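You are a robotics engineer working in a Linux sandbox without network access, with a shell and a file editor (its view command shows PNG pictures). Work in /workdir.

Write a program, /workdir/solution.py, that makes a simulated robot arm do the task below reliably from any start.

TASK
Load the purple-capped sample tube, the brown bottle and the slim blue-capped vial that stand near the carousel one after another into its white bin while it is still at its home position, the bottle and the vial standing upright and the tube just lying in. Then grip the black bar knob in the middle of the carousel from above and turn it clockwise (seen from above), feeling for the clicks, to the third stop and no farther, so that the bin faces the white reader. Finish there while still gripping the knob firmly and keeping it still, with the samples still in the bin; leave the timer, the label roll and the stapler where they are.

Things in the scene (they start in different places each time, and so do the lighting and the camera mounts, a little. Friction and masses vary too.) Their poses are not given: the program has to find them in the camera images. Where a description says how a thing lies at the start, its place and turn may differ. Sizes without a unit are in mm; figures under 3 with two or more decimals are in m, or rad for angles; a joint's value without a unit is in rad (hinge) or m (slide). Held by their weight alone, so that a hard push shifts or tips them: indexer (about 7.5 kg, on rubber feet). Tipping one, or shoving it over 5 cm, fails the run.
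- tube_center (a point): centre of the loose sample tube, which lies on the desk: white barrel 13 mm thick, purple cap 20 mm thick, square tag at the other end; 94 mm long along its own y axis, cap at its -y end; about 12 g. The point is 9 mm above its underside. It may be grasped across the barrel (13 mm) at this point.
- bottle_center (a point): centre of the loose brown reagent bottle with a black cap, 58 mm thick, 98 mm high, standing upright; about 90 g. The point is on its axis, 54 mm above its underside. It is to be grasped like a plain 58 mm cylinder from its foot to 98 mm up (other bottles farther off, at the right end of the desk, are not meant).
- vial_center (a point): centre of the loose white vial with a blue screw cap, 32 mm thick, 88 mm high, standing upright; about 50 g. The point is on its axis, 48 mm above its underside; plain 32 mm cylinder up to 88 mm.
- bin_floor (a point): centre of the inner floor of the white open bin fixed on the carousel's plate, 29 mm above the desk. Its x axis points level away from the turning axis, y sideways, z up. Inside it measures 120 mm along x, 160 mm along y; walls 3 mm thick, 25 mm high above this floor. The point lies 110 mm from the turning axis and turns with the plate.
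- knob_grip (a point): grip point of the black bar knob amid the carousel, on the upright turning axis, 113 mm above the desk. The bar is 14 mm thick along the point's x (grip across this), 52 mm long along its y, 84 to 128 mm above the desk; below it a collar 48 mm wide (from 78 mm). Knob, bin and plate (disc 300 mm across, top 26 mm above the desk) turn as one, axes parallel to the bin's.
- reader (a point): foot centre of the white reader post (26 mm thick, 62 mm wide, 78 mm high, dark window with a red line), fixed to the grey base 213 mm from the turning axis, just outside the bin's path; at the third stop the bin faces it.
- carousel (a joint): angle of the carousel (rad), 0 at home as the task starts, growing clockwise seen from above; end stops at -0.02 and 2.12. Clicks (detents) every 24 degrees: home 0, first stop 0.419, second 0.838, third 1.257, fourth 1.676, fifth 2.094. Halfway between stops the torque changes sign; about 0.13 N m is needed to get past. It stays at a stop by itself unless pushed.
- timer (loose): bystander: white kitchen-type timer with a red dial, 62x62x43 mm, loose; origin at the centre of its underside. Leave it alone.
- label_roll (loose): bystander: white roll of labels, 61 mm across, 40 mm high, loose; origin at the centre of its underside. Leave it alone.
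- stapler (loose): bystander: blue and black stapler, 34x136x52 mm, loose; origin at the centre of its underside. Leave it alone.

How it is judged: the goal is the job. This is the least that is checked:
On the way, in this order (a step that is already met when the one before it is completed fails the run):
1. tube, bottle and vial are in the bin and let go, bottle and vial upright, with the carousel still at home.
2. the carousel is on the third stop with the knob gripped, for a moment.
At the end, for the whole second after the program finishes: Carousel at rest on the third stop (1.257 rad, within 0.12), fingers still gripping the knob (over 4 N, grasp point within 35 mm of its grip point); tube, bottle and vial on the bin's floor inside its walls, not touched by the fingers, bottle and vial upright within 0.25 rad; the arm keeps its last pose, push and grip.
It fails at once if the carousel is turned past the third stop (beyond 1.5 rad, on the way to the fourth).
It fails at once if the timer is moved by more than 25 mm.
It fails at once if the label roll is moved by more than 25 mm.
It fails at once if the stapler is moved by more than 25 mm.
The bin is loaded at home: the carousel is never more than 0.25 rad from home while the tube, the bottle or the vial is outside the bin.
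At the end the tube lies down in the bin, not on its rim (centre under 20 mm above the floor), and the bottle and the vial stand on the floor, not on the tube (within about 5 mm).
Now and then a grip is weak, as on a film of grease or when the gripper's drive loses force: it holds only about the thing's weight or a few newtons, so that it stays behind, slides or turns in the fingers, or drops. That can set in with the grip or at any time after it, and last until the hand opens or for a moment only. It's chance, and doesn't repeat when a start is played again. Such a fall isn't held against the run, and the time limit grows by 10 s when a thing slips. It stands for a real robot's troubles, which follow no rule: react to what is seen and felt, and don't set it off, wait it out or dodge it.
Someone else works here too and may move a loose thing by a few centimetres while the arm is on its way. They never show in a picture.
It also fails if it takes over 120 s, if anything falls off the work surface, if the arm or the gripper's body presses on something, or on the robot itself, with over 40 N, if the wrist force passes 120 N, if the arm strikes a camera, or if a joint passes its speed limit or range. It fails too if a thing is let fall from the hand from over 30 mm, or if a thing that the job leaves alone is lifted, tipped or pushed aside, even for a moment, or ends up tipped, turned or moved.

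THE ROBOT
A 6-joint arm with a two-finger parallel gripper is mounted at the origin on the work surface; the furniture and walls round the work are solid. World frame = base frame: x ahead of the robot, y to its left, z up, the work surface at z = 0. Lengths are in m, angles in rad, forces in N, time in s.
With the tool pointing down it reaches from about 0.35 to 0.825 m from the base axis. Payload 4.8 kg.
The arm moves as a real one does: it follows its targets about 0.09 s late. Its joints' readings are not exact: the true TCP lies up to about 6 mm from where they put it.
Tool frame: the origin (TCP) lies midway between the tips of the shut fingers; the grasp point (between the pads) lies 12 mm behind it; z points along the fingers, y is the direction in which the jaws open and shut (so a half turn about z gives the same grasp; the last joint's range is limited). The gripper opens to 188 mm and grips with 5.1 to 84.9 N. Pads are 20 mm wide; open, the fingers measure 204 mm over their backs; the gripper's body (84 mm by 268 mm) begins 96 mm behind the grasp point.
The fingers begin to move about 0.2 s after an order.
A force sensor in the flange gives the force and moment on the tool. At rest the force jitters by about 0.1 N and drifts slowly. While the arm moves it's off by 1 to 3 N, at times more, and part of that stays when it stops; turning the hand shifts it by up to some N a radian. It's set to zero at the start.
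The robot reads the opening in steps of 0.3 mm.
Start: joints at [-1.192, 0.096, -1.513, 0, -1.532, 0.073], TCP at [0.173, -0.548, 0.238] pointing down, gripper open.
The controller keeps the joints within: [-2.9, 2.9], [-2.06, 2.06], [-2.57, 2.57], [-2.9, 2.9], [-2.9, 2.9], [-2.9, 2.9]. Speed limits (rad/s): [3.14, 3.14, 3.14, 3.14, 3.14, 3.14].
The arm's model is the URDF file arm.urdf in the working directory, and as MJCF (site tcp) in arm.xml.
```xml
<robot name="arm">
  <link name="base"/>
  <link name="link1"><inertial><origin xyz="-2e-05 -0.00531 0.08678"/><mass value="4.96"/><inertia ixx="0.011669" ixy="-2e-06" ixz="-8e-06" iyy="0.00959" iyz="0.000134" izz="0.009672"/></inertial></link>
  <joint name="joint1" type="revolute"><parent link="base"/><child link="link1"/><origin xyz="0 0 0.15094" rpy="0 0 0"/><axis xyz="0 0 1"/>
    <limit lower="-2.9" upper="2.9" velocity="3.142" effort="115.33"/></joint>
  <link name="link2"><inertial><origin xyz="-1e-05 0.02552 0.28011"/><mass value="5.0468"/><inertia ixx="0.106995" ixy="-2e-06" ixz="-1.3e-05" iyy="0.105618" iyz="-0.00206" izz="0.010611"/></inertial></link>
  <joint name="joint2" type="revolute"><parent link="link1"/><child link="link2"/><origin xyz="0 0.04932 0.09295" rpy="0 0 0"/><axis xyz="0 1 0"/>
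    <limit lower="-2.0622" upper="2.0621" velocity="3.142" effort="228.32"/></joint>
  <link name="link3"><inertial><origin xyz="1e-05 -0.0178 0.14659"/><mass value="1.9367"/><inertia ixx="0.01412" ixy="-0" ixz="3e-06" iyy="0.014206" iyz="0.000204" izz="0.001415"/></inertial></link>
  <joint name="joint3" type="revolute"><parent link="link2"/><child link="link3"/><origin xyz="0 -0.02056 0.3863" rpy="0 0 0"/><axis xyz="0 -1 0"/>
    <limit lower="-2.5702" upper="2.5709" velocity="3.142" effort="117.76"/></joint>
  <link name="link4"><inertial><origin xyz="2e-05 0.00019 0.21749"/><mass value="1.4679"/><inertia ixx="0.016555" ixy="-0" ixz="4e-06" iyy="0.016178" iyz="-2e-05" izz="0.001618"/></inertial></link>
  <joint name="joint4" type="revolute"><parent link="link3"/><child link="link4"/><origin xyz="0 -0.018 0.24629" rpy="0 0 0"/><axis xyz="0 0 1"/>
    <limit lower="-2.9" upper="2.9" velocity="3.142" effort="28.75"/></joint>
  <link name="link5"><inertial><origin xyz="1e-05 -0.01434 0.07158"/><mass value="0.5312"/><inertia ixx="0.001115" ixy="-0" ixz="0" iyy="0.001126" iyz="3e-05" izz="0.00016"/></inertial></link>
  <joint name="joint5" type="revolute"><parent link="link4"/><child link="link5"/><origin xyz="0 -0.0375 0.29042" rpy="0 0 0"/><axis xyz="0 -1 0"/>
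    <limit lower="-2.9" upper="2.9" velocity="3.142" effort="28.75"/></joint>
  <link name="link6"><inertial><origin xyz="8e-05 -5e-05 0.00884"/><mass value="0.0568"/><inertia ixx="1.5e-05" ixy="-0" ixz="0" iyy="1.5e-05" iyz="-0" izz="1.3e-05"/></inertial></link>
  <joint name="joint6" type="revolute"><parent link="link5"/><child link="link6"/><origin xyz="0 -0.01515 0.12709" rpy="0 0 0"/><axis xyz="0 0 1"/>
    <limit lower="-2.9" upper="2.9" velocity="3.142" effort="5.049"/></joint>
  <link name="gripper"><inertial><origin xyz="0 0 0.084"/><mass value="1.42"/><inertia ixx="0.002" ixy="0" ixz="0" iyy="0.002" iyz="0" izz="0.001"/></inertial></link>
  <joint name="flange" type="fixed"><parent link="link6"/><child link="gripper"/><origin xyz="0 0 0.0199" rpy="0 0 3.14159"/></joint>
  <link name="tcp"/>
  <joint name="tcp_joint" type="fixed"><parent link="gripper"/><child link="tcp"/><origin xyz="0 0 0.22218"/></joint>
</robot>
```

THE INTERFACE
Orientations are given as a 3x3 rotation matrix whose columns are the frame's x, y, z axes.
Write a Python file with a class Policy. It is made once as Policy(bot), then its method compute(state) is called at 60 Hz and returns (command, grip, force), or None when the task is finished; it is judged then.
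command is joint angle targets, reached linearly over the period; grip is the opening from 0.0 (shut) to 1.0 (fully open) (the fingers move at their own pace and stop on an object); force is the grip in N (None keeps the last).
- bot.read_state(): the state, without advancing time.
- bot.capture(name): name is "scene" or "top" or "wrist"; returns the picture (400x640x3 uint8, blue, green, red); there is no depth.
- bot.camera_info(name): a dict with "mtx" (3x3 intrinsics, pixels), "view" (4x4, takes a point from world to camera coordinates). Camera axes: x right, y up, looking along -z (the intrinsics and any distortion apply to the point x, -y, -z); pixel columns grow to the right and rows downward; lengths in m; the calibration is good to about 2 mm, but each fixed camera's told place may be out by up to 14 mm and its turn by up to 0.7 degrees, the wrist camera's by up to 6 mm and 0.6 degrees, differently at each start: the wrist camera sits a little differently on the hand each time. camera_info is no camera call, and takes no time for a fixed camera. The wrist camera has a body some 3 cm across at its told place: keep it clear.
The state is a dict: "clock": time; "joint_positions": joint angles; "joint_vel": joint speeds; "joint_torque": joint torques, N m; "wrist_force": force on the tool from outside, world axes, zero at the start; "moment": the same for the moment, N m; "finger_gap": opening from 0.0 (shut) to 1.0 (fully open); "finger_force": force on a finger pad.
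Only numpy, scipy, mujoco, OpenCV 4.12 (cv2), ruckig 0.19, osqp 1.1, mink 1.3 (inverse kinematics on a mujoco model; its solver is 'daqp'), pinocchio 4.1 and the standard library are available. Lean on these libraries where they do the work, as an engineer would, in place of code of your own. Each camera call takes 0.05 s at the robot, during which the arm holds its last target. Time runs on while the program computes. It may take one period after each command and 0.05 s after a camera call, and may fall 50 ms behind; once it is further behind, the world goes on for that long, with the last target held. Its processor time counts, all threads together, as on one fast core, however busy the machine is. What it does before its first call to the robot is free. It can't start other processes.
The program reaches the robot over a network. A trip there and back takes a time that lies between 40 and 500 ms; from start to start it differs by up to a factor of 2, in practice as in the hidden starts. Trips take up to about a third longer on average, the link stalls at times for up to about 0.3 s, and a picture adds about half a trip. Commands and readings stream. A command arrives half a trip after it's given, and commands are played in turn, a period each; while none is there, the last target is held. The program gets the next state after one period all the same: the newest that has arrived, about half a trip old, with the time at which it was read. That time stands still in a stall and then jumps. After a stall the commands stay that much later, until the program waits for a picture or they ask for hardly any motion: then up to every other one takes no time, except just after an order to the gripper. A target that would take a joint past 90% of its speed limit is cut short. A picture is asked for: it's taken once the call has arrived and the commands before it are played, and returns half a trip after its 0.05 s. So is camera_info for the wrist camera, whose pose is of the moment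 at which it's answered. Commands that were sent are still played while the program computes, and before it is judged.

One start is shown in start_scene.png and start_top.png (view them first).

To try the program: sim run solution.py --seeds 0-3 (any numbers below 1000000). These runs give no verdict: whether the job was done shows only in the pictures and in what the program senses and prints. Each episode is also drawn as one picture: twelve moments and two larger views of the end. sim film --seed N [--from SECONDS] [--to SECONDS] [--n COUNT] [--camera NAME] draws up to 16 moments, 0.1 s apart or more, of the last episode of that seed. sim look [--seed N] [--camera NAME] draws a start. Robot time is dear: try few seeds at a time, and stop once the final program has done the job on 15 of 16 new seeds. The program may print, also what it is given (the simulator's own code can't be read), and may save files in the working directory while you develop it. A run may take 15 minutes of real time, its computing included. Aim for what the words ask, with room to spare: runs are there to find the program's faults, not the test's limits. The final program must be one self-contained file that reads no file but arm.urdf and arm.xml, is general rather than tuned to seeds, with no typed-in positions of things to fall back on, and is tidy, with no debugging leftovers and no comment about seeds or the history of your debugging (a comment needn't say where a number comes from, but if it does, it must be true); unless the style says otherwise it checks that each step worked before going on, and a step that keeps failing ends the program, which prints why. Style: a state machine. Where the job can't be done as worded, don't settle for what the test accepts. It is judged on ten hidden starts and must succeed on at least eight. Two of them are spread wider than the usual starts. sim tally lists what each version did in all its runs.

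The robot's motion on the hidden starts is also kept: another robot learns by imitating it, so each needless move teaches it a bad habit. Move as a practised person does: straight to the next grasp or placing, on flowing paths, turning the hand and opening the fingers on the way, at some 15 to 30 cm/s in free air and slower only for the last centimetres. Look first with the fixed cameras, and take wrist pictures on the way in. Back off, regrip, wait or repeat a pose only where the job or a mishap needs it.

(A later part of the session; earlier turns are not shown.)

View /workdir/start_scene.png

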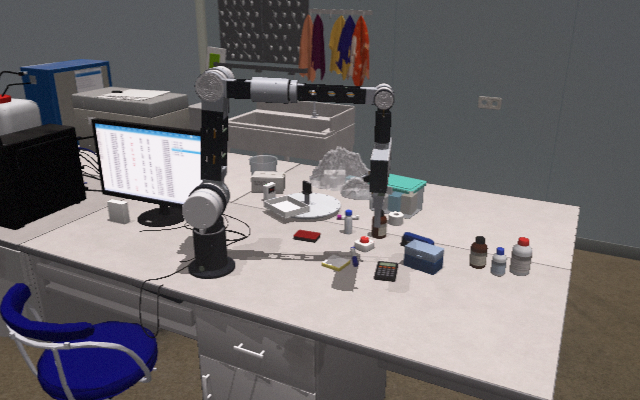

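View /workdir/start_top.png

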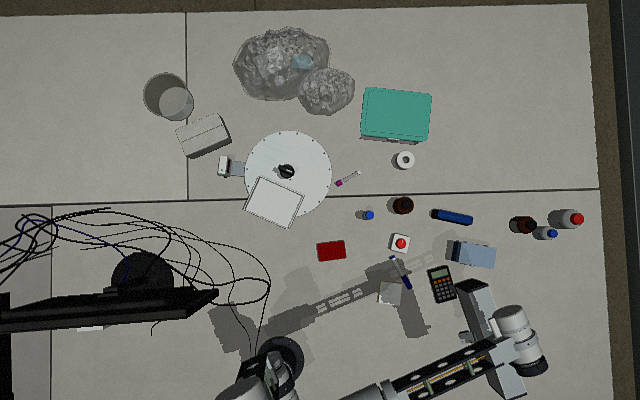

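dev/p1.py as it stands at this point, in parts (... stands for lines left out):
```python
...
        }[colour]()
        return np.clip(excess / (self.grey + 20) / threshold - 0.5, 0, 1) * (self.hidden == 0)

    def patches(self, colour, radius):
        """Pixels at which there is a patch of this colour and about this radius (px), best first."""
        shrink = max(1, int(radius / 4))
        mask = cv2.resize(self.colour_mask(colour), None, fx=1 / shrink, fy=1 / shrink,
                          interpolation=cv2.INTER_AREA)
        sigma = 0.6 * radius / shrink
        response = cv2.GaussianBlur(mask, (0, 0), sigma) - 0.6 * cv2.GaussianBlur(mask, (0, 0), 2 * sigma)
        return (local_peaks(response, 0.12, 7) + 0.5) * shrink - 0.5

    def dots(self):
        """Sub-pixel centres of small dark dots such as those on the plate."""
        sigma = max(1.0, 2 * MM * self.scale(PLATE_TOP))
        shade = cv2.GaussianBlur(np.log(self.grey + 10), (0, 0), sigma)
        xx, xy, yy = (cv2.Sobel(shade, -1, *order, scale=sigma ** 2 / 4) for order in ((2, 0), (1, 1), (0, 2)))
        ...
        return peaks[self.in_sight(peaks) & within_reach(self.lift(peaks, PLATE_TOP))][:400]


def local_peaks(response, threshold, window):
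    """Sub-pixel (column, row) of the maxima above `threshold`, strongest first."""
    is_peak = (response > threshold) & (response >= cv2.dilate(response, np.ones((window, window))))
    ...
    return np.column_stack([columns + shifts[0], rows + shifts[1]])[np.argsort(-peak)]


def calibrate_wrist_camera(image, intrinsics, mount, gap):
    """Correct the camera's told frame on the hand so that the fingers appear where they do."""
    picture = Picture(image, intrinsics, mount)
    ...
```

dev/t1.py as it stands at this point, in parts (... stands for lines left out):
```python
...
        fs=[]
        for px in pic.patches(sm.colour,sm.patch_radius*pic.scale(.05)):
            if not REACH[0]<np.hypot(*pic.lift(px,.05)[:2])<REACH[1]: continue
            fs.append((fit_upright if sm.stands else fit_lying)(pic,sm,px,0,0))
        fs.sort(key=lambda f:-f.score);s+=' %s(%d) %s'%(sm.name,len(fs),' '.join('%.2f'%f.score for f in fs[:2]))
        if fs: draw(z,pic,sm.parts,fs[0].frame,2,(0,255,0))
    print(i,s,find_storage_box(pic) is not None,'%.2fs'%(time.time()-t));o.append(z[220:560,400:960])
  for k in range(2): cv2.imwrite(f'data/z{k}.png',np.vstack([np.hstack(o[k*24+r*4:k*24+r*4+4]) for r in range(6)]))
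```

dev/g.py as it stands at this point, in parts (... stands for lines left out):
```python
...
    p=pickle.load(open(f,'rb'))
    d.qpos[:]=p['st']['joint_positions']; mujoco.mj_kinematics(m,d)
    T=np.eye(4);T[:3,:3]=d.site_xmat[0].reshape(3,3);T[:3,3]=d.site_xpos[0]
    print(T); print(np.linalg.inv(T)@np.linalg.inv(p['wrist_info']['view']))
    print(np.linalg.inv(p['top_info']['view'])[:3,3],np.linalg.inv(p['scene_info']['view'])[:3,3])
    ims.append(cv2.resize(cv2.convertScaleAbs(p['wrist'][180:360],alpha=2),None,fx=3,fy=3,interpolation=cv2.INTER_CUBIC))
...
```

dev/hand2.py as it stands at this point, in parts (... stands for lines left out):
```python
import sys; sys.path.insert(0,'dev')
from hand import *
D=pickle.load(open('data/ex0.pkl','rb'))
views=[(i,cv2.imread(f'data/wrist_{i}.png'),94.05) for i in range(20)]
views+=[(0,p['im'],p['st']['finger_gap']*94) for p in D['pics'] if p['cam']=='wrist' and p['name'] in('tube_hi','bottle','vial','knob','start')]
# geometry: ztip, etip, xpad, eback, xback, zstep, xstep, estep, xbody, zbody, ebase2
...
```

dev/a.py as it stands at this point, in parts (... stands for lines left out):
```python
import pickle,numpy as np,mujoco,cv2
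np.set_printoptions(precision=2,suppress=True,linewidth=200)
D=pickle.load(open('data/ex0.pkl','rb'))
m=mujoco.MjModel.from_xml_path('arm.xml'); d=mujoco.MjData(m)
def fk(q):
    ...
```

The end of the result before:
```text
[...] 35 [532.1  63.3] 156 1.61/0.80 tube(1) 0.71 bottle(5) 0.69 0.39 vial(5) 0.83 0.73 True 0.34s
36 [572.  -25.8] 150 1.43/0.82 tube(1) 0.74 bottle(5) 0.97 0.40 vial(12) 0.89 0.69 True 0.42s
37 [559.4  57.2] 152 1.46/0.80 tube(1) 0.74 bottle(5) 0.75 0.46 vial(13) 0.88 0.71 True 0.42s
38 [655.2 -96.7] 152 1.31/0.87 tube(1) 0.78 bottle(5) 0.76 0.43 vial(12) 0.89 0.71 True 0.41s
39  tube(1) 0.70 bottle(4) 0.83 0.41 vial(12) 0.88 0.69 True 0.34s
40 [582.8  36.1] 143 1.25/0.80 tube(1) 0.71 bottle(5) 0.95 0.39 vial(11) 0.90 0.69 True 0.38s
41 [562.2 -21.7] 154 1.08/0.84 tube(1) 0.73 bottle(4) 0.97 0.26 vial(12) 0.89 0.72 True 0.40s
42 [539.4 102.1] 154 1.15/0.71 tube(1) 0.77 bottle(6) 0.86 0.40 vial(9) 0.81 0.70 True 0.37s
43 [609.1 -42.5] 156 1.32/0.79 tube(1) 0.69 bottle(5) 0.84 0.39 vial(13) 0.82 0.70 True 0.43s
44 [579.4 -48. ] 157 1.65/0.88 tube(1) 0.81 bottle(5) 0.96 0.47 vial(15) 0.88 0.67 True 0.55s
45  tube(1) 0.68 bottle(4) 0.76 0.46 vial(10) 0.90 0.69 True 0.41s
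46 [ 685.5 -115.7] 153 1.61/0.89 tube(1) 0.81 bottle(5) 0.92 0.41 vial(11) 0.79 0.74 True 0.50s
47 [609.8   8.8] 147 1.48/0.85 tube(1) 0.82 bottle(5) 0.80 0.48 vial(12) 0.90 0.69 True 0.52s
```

```bash
cd /workdir; cat > dev/t2.py <<'E'
from t1 import *
o=[]
for i in (2,26,33,39,45,31):
    im=cv2.imread(f'data/top_{i}.png');pic=Picture(im,p['top_info']['mtx'],cam);k=4;z=cv2.resize(im,None,fx=k,fy=k,interpolation=cv2.INTER_CUBIC)
    d=pic.dots();print(len(d))
    for a in d: cv2.circle(z,tuple(((a+.5)*k-.5).round().astype(int)),7,(0,0,255),1)
    sm=make_samples()[2]
    fs=sorted([fit_upright(pic,sm,px,0,0) for px in pic.patches(sm.colour,sm.patch_radius*pic.scale(.05)) if within_reach(pic.lift(px,.05))],key=lambda f:-f.score)
    for f in fs[:2]: draw(z,pic,sm.parts,f.frame,k,(0,255,0))
    o.append(z[520:1040,840:1800])
cv2.imwrite('data/z.png',np.vstack([np.hstack(o[r*2:r*2+2]) for r in range(3)]))
E
python3 dev/t2.py
```

View /workdir/data/z.png

```text
400
400
400
400
400
400
```

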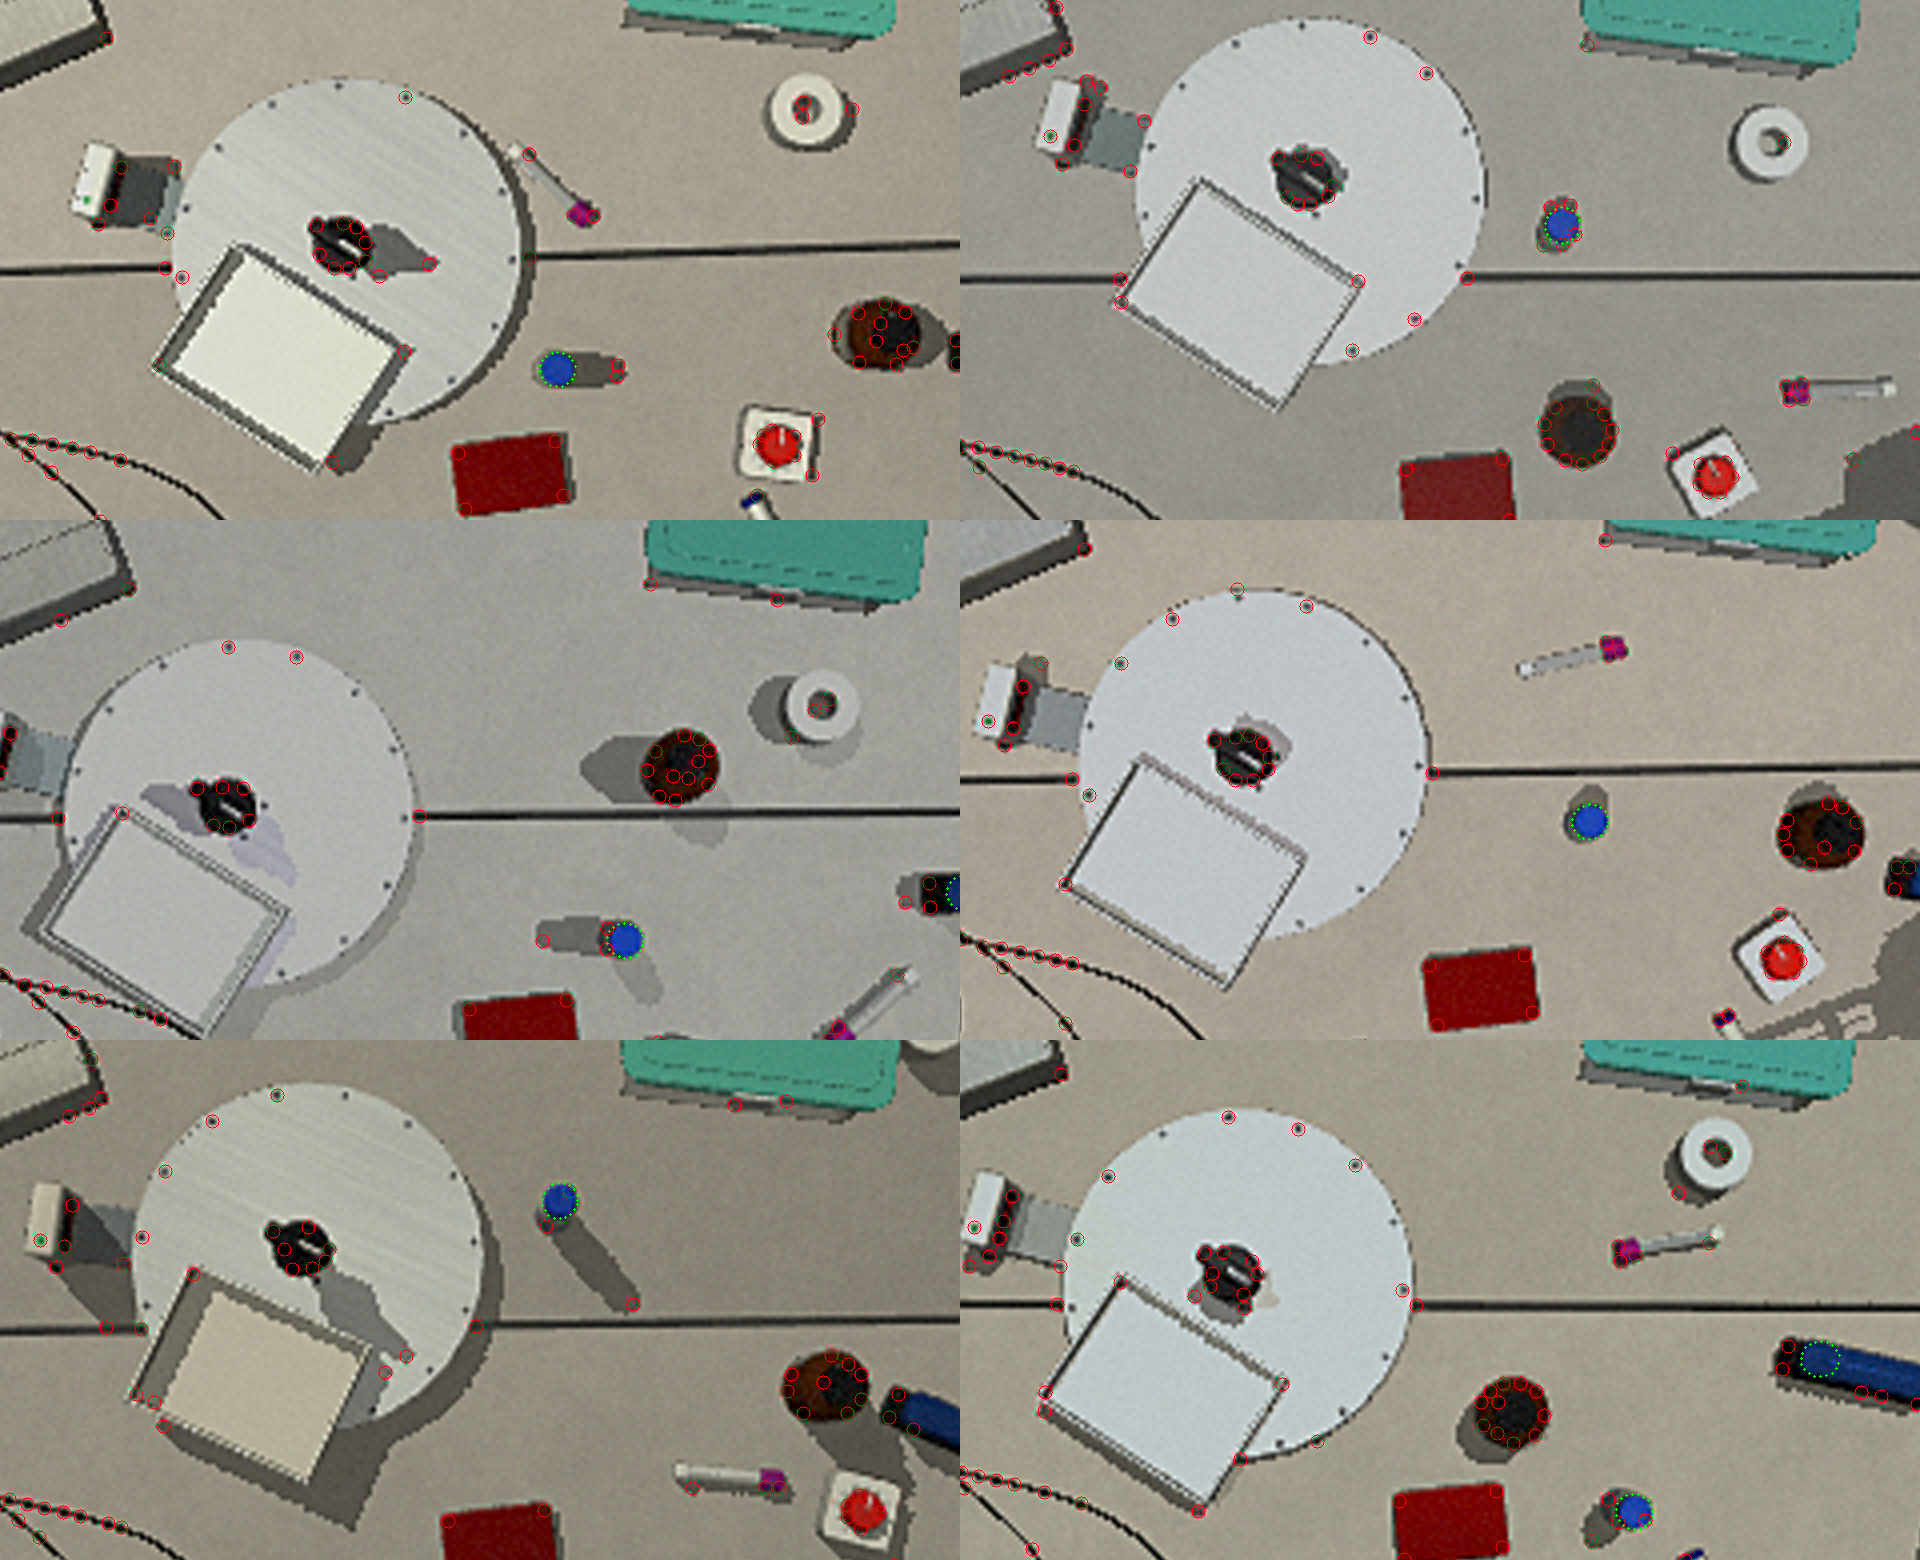

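```bash
cd /workdir; python3 - <<'E'
s=open('dev/p1.py').read()
a=s.index("        sigma = max(1.0, 2 * MM");b=s.index("def local_peaks")
s=s[:a]+'''        sigma = max(0.6, 2 * MM * self.scale(PLATE_TOP))
        shade = cv2.GaussianBlur(np.log(self.grey + self.brightness / 2), (0, 0), sigma)
        xx, xy, yy = (cv2.Sobel(shade, -1, *order, scale=(sigma ** 2 + 1) / 4)
                      for order in ((2, 0), (1, 1), (0, 2)))
        roundness = (xx + yy) / 2 - 1.3 * np.sqrt(((xx - yy) / 2) ** 2 + xy ** 2)
        peaks = local_peaks(roundness, 0.015, 5)
        return peaks[self.in_sight(peaks) & within_reach(self.lift(peaks, PLATE_TOP))][:500]


'''+s[b:]
s=s.replace('''    def patches(self, colour, radius):
        """Pixels at which there is a patch of this colour and about this radius (px), best first."""
        shrink = max(1, int(radius / 4))
        mask = cv2.resize(self.colour_mask(colour), None, fx=1 / shrink, fy=1 / shrink,
                          interpolation=cv2.INTER_AREA)
        sigma = 0.6 * radius / shrink
        response = cv2.GaussianBlur(mask, (0, 0), sigma) - 0.6 * cv2.GaussianBlur(mask, (0, 0), 2 * sigma)
        return (local_peaks(response, 0.12, 7) + 0.5) * shrink - 0.5
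''','''    def spill(self, mask, vertices, frame):
        """Share of the mask just outside a solid's outline."""
        outline = self.outline([Part(vertices, WHITE)], frame)
        columns, rows = (outline.pixels + 2 * outline.normals).round().astype(int).T
        return mask[rows, columns].mean() if len(rows) else 1.0
''')
s=s.replace('''def calibrate_wrist''','''def patches(mask, radius):
    """Pixels at which the mask has a patch of about this radius (px), best first."""
    shrink = max(1, int(radius / 4))
    mask = cv2.resize(mask, None, fx=1 / shrink, fy=1 / shrink, interpolation=cv2.INTER_AREA)
    sigma = 0.6 * radius / shrink
    response = cv2.GaussianBlur(mask, (0, 0), sigma) - 0.6 * cv2.GaussianBlur(mask, (0, 0), 2 * sigma)
    return (local_peaks(response, 0.12, 7) + 0.5) * shrink - 0.5


def calibrate_wrist''')
open('dev/p1.py','w').write(s)
s=open('dev/t1.py').read()
s=s.replace("        for px in pic.patches(sm.colour,","        mask=pic.colour_mask(sm.colour)\n        for px in patches(mask,").replace("fs.append((fit_upright if sm.stands else fit_lying)(pic,sm,px,0,0))","f=(fit_upright if sm.stands else fit_lying)(pic,sm,px,0,0);fs.append(Fit(f.score*(1-1.5*pic.spill(mask,sm.hull(),f.frame)),f.frame))").replace("print(i,s,","print(i,len(pic.dots()),s,")
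open('dev/t1.py','w').write(s)
E
OMP_NUM_THREADS=1 python3 dev/t1.py
cat > dev/t3.py <<'E'
from t1 import *
m=mujoco.MjModel.from_xml_path('arm.xml'); d=mujoco.MjData(m)
def fk(q):
    d.qpos[:]=q;mujoco.mj_kinematics(m,d);return make_frame(d.site_xpos[0],d.site_xmat[0].reshape(3,3))
M=np.linalg.inv(fk(p['st']['joint_positions']))@np.linalg.inv(p['wrist_info']['view'])@F;K=p['wrist_info']['mtx']
if __name__=='__main__':
  for i in range(20):
    t=time.time();f=calibrate_wrist_camera(cv2.imread(f'data/wrist_{i}.png'),K,M,.1881)
    print(i,'%.2f'%f.score,(f.frame[:3,3]-M[:3,3])*1e3,10*np.degrees(Rotation.from_matrix(M[:3,:3].T@f.frame[:3,:3]).as_rotvec()),'%.3f'%(time.time()-t))
  D=pickle.load(open('data/ex0.pkl','rb'));o=[]
  P=[q for q in D['pics'] if q['cam']=='wrist']
  Mc=calibrate_wrist_camera(P[0]['im'],K,M,.1881).frame
  for q in P[2:]:
    H=fk(q['st']['joint_positions']);pic=Picture(q['im'],K,H@Mc);pic.hide([a.vertices for a in hand_parts(q['st']['finger_gap']*.188)],H)
    z=cv2.resize(cv2.convertScaleAbs(q['im'],alpha=1.8),None,fx=2,fy=2,interpolation=cv2.INTER_CUBIC);z[cv2.resize(pic.hidden,None,fx=2,fy=2)>0]//=2
    r=find_dot_ring(pic,0,.005);print(q['name'],len(pic.dots()))
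    if r is not None:
        r=face_bin(pic,r);k=pic.fit(KNOB_PARTS,r,[.003,.003,0,0,0,0],4);print('  ring',r[:3,3]*1e3,np.degrees(heading_of(r[:3,0])),k.score,k.frame[:3,3]*1e3);draw(z,pic,BIN_PARTS,r,2);draw(z,pic,KNOB_PARTS,k.frame,2)
    for sm in make_samples():
        mask=pic.colour_mask(sm.colour);t=time.time();fs=[]
        for px in patches(mask,sm.patch_radius*pic.scale(.05)):
            f=(fit_upright if sm.stands else fit_lying)(pic,sm,px,0,.005);fs.append(Fit(f.score*(1-1.5*pic.spill(mask,sm.hull(),f.frame)),f.frame))
        fs.sort(key=lambda f:-f.score)
        if fs: print('  ',sm.name,['%.2f'%f.score for f in fs],fs[0].frame[:3,3]*1e3,'%.1f'%np.degrees(heading_of(fs[0].frame[:3,2])),'%.3f'%(time.time()-t));draw(z,pic,sm.parts,fs[0].frame,2,(0,255,0))
    o.append(z[:680,320:960])
  cv2.imwrite('data/z.png',np.vstack([np.hstack(o[1+r*3:4+r*3]) for r in range(2)]))
E
OMP_NUM_THREADS=1 python3 dev/t3.py
```

View /workdir/data/z.png

View /workdir/data/z0.png

```text
0 500 [550.7  44.2] 144 1.71/0.85 tube(1) 0.65 bottle(5) 0.92 0.43 vial(12) 0.94 0.51 True 0.45s
1 500 [678.6 -43.7] 157 1.68/0.92 tube(1) 0.77 bottle(5) 0.87 0.41 vial(13) 0.88 0.50 True 0.44s
2 500 [579.6 -36.5] 147 1.45/0.87 tube(1) 0.71 bottle(5) 0.92 0.47 vial(13) 0.93 0.56 True 0.41s
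3 500 [610.   10.2] 152 1.36/0.74 tube(1) 0.67 bottle(4) 0.93 0.41 vial(11) 0.89 0.56 True 0.39s
4 500 [540.2  65.2] 147 1.72/0.91 tube(1) 0.83 bottle(5) 0.86 0.42 vial(16) 0.92 0.53 True 0.43s
5 500 [598.2 -56.5] 149 1.38/0.80 tube(1) 0.84 bottle(5) 0.96 0.44 vial(13) 0.74 0.57 True 0.39s
6 500 [ 627.1 -101.4] 155 1.65/0.90 tube(1) 0.78 bottle(4) 0.75 0.37 vial(11) 0.86 0.57 True 0.42s
7 500 [674.1 -64. ] 148 1.62/0.77 tube(1) 0.70 bottle(5) 0.94 0.45 vial(12) 0.92 0.57 True 0.45s
8 500 [578.6  22.2] 156 1.50/0.81 tube(1) 0.78 bottle(5) 0.90 0.45 vial(11) 0.89 0.55 True 0.41s
9 500 [674.8 -95.6] 153 1.59/0.88 tube(1) 0.75 bottle(6) 0.86 0.44 vial(15) 0.87 0.49 True 0.47s
10 500 [580.9 -19.9] 149 1.25/0.79 tube(1) 0.69 bottle(4) 0.94 0.29 vial(12) 0.83 0.54 True 0.41s
11 500 [562.3  -7. ] 144 1.39/0.88 tube(1) 0.75 bottle(4) 0.92 0.37 vial(12) 0.91 0.56 True 0.44s
12 500 [581.3  86.7] 145 1.42/0.84 tube(1) 0.67 bottle(5) 0.87 0.47 vial(14) 0.88 0.60 True 0.45s
13 500 [ 671.7 -102.5] 149 1.62/0.94 tube(1) 0.75 bottle(5) 0.80 0.38 vial(9) 0.85 0.56 True 0.42s
14 500 [606.4 -39.5] 156 1.07/0.90 tube(1) 0.65 bottle(5) 0.89 0.44 vial(13) 0.90 0.54 True 0.45s
15 500 [583.4 -61.1] 145 1.57/0.89 tube(1) 0.73 bottle(5) 0.72 0.35 vial(8) 0.84 0.57 True 0.36s
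16 500 [641.4 -74.9] 155 1.60/0.84 tube(1) 0.80 bottle(5) 0.85 0.44 vial(10) 0.83 0.55 True 0.39s
17 500 [610.3  26.7] 150 1.73/0.78 tube(1) 0.69 bottle(5) 0.93 0.36 vial(9) 0.90 0.56 True 0.40s
18 500 [545.1  98.2] 145 1.48/0.79 tube(1) 0.66 bottle(5) 0.97 0.42 vial(14) 0.84 0.53 True 0.47s
19 500 [637.8 -59.8] 146 1.32/0.77 tube(1) 0.69 bottle(5) 0.92 0.47 vial(11) 0.86 0.54 True 0.37s
20 500 [534.7 105.4] 155 1.64/0.96 tube(1) 0.68 bottle(4) 0.68 0.32 vial(8) 0.92 0.53 True 0.34s
21 500 [550.1  99.3] 144 1.35/0.86 tube(1) 0.67 bottle(4) 0.85 0.39 vial(9) 0.93 0.59 True 0.36s
22 500 [600.  -48.4] 152 1.54/0.89 tube(1) 0.79 bottle(5) 0.98 0.42 vial(11) 0.81 0.53 True 0.43s
23 500 [653.5 -82.5] 144 1.24/0.81 tube(1) 0.81 bottle(4) 0.95 0.45 vial(12) 0.92 0.51 True 0.38s
24 500 [571.1  62.2] 150 1.64/0.82 tube(1) 0.83 bottle(5) 0.94 0.45 vial(10) 0.86 0.58 True 0.39s
25 500 [655.1 -79.2] 148 1.40/0.92 tube(1) 0.81 bottle(4) 0.75 0.35 vial(9) 0.91 0.54 True 0.42s
26 500 [631.6 -40. ] 147 1.38/0.76 tube(1) 0.67 bottle(5) 0.95 0.32 vial(10) 0.89 0.55 True 0.50s
27 500 [620.2  37.4] 147 1.40/0.80 tube(1) 0.76 bottle(5) 0.92 0.41 vial(10) 0.81 0.56 True 0.51s
28 500 [520.3  93.4] 146 1.47/0.95 tube(1) 0.75 bottle(5) 0.84 0.40 vial(13) 0.91 0.50 True 0.45s
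29 500 [550.3  15.7] 149 1.32/0.83 tube(1) 0.72 bottle(5) 0.87 0.41 vial(15) 0.91 0.55 True 0.48s
30 500 [598.5 -32.6] 151 1.54/0.81 tube(1) 0.71 bottle(5) 0.88 0.40 vial(12) 0.78 0.57 True 0.40s
31 500 [588.   21.2] 147 1.48/0.82 tube(1) 0.68 bottle(5) 0.97 0.42 vial(12) 0.86 0.60 True 0.43s
32 500 [618.3 -51.7] 154 1.65/0.84 tube(2) 0.83 0.48 bottle(5) 0.84 0.40 vial(10) 0.90 0.58 True 0.61s
33 500 [545.8  54.7] 147 1.28/0.82 tube(1) 0.69 bottle(5) 0.92 0.47 vial(12) 0.89 0.56 True 0.48s
34 500 [554.6 123.7] 154 1.43/0.83 tube(1) 0.71 bottle(4) 0.83 0.35 vial(9) 0.78 0.57 True 0.37s
35 500 [532.5  64.3] 156 1.63/0.78 tube(1) 0.71 bottle(5) 0.69 0.39 vial(5) 0.83 0.57 True 0.38s
36 500 [572.4 -25.8] 149 1.41/0.86 tube(1) 0.74 bottle(5) 0.97 0.37 vial(12) 0.89 0.56 True 0.43s
37 500 [560.6  58.9] 152 1.57/0.81 tube(1) 0.74 bottle(5) 0.75 0.46 vial(13) 0.88 0.54 True 0.43s
38 500 [655.8 -95.8] 152 1.49/0.88 tube(1) 0.78 bottle(5) 0.76 0.43 vial(12) 0.89 0.55 True 0.44s
39 500 [586.9   9. ] 149 1.69/0.86 tube(1) 0.70 bottle(4) 0.83 0.38 vial(12) 0.88 0.54 True 0.43s
40 500 [583.6  36.8] 143 1.41/0.88 tube(1) 0.71 bottle(5) 0.95 0.39 vial(11) 0.90 0.55 True 0.42s
41 500 [563.3 -20.4] 154 1.05/0.73 tube(1) 0.73 bottle(4) 0.97 0.26 vial(12) 0.89 0.66 True 0.42s
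42 500 [540.6 104. ] 154 1.39/0.75 tube(1) 0.77 bottle(6) 0.86 0.40 vial(9) 0.81 0.55 True 0.43s
43 500 [609.2 -43.3] 156 1.40/0.82 tube(1) 0.69 bottle(5) 0.84 0.39 vial(13) 0.82 0.54 True 0.57s
44 500 [580.3 -47.4] 157 1.71/0.89 tube(1) 0.81 bottle(5) 0.96 0.46 vial(15) 0.88 0.50 True 0.52s
45 500 [609.2  -4.1] 155 1.68/0.92 tube(1) 0.68 bottle(4) 0.76 0.43 vial(10) 0.90 0.48 True 0.44s
46 500 [ 685.8 -115.8] 153 1.65/0.91 tube(1) 0.81 bottle(5) 0.92 0.41 vial(11) 0.79 0.63 True 0.50s
47 500 [610.1   9. ] 147 1.49/0.83 tube(1) 0.82 bottle(5) 0.80 0.48 vial(12) 0.90 0.50 True 0.45s
0 0.87 [ 3.6 -1.5  0.6] [1.6 1.5 3.7] 0.083
1 0.86 [ 2.6  4.4 -0.2] [ 2.  -0.   2.3] 0.078
2 0.90 [ 4.8  0.3 -1.8] [ 0.9 -3.5 -2.4] 0.081
3 0.91 [-0.1 -0.   1.6] [2.2 1.  1.5] 0.073
4 0.91 [-1.4  0.7 -5.5] [ 2.6 -1.   3.8] 0.096
5 0.00 [-3.9 -1.  -3. ] [ 0.9 -1.  -2.3] 0.096
6 0.88 [ 0.6 -1.2  3.2] [ 2.  -0.4  2.5] 0.080
7 0.95 [-0.   1.8  0.3] [ 4.  -0.9  2.7] 0.082
8 0.89 [1.8 1.9 0.3] [ 1.6 -1.  -3.7] 0.081
9 0.93 [ 1.2 -2.1  1.2] [-2.4 -1.   0.2] 0.076
10 0.86 [ 3.8  4.1 -4. ] [0.5 0.6 2.7] 0.103
11 0.90 [ 4.8 -0.3 -3.2] [ 1.9 -5.2 -1.4] 0.102
12 0.94 [-1.4 -0.1  3. ] [ 1.6  2.7 -0.2] 0.078
13 0.90 [ 1.6 -1.4  2.1] [-2.7 -4.7 -0.6] 0.078
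14 0.88 [ 3.3 -0.8  0.2] [-0.1  0.   1.2] 0.063
15 0.86 [-1.1  4.9  2.1] [5.1 2.2 0. ] 0.061
16 0.54 [3.  1.5 1.7] [ 3.8 -1.7 -1.3] 0.067
17 0.91 [-2.6  1.3  3.1] [ 0.1 -1.9 -3.8] 0.059
18 0.43 [ 3.4 -0.7  2.4] [ 3.4 -0.5 -2.5] 0.076
19 0.90 [ 2.8  3.1 -0.4] [-2.9  0.1 -3.7] 0.090
tube_hi 75
   tube ['0.76'] [ 642.7 -288.   -13. ] -22.8 0.134
tube_lo 48
   tube ['0.69'] [ 643.5 -287.4   -0.4] -24.2 0.120
desk 30
   tube ['0.56'] [ 644.8 -287.5   -0.7] -25.2 0.146
bottle 199
   bottle ['0.69', '0.37', '0.20'] [ 429.  -330.6   47.3] 0.0 0.080
   vial ['0.97', '0.24', '0.24', '0.00'] [ 486.3 -399.6   39.8] 0.0 0.076
vial 149
   tube ['0.63'] [ 647.5 -282.4   -5.7] -25.6 0.122
   bottle ['0.30'] [ 460.7 -350.5   76.5] 0.0 0.027
   vial ['0.98', '0.21', '0.18', '0.04'] [ 484.5 -398.5   43.6] 0.0 0.079
bin 176
  ring [543.6  42.4  -3.7] 144.72090897648715 0.6265262548215372 [544.8  42.8  -3.7]
knob 166
  ring [542.9  44.6  -5.8] 144.79187194227626 0.7096159754295002 [544.9  44.3  -5.8]
/workdir/dev/p1.py:221: RuntimeWarning: divide by zero encountered in scalar divide
  return self.focal / (self.camera[2, 3] - height)
```

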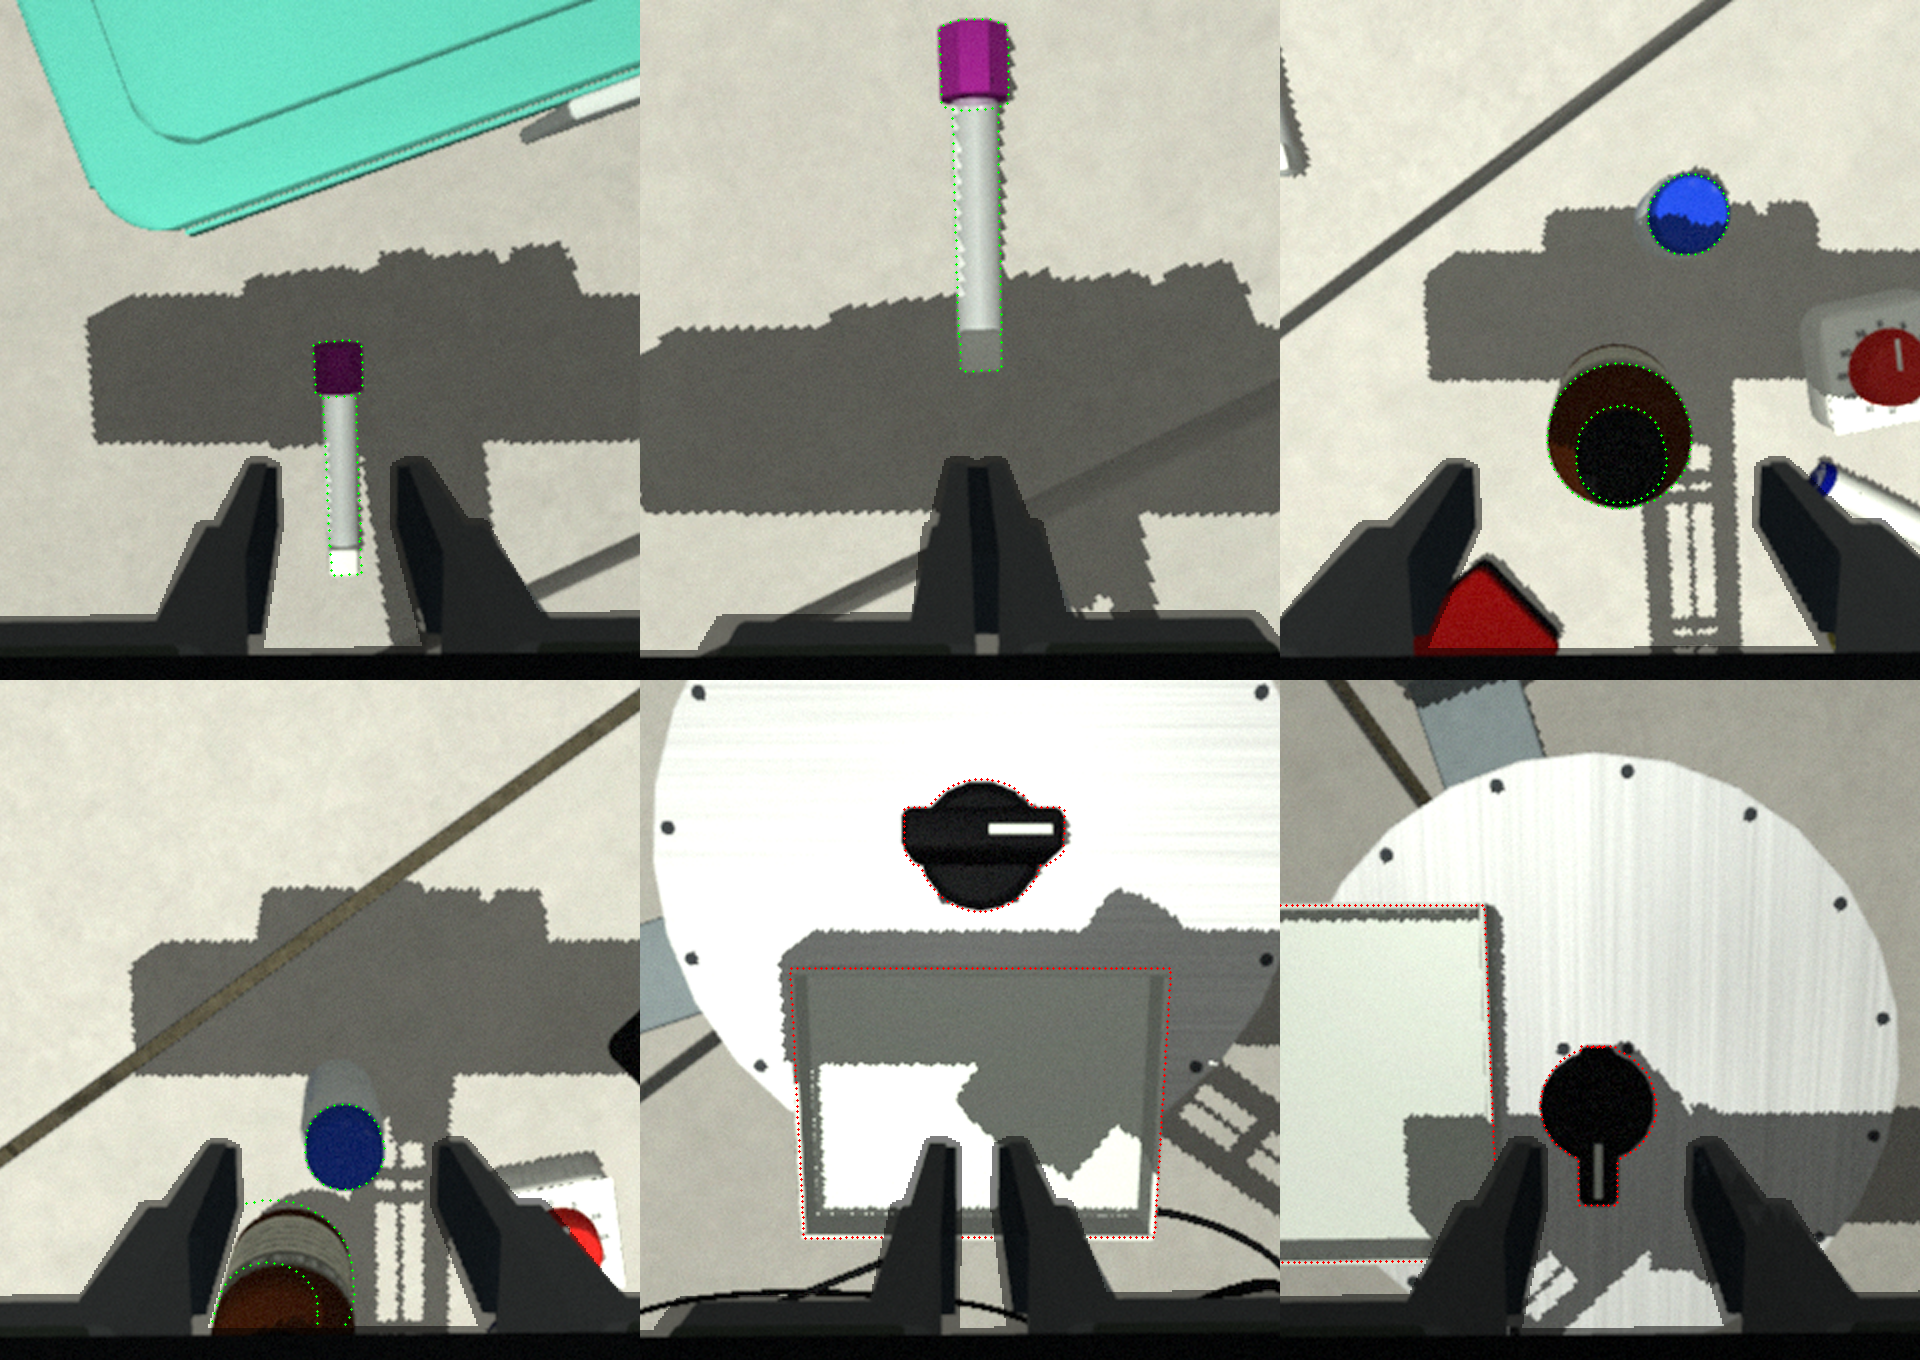

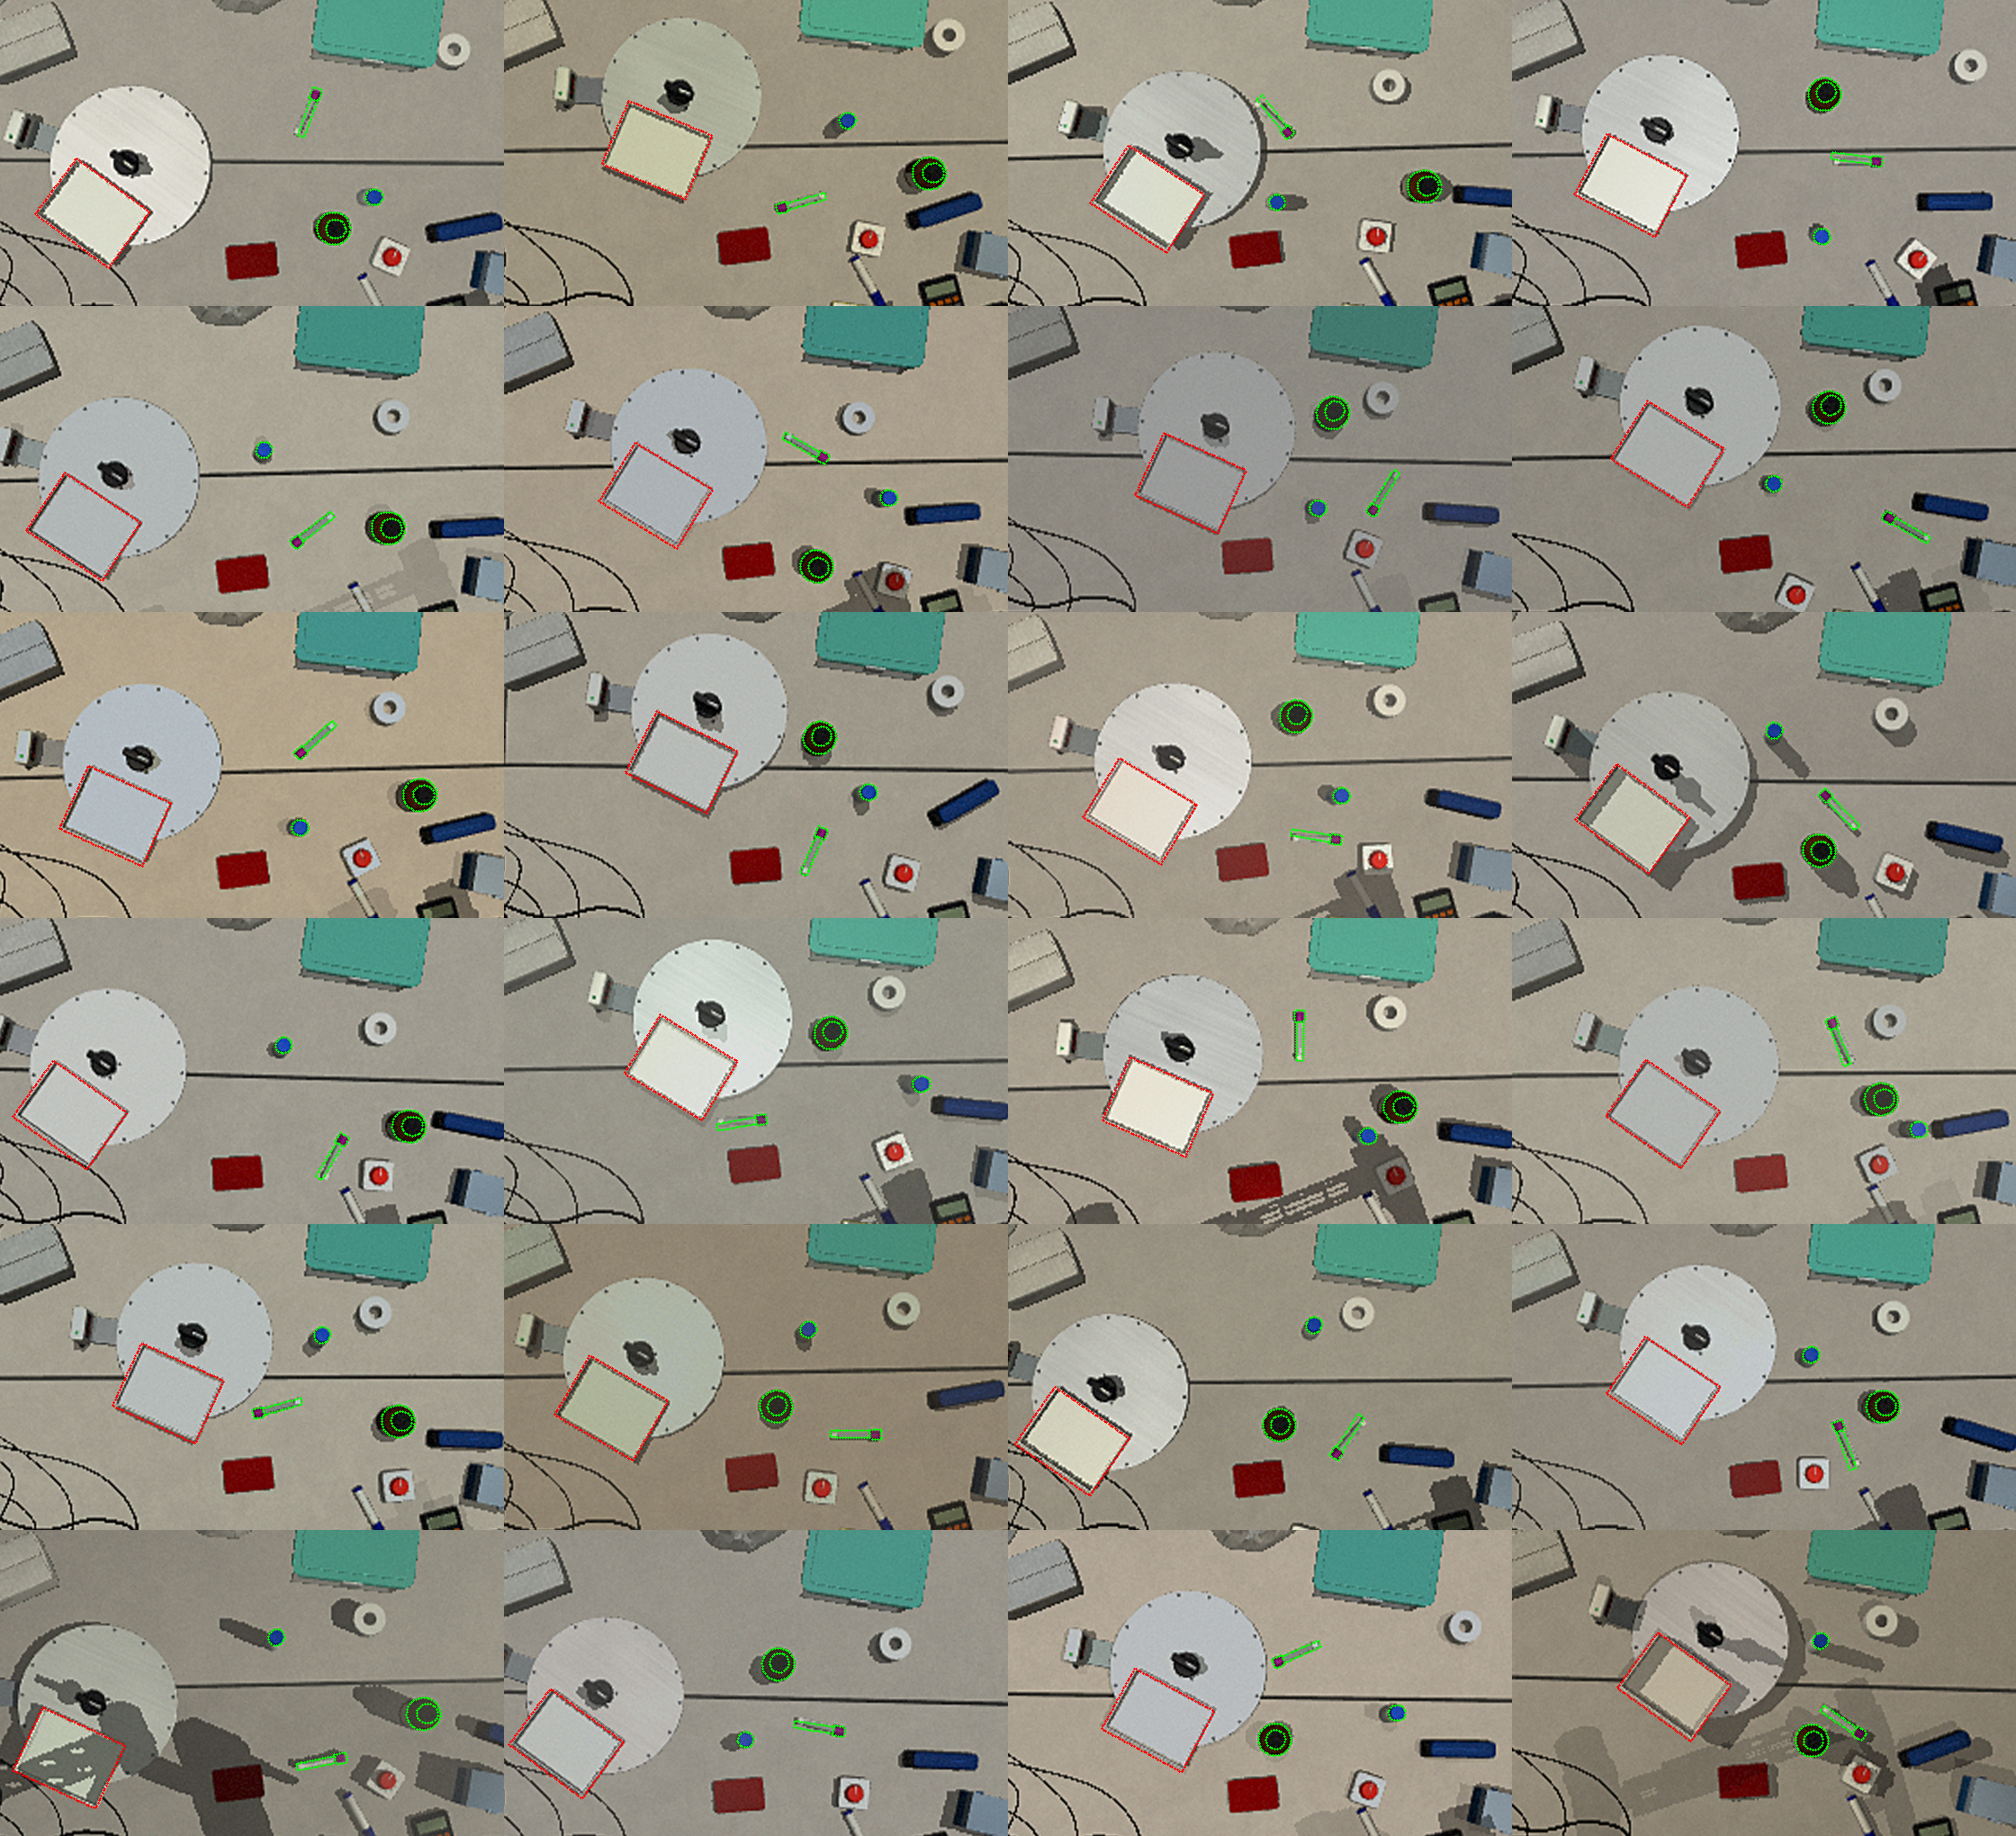

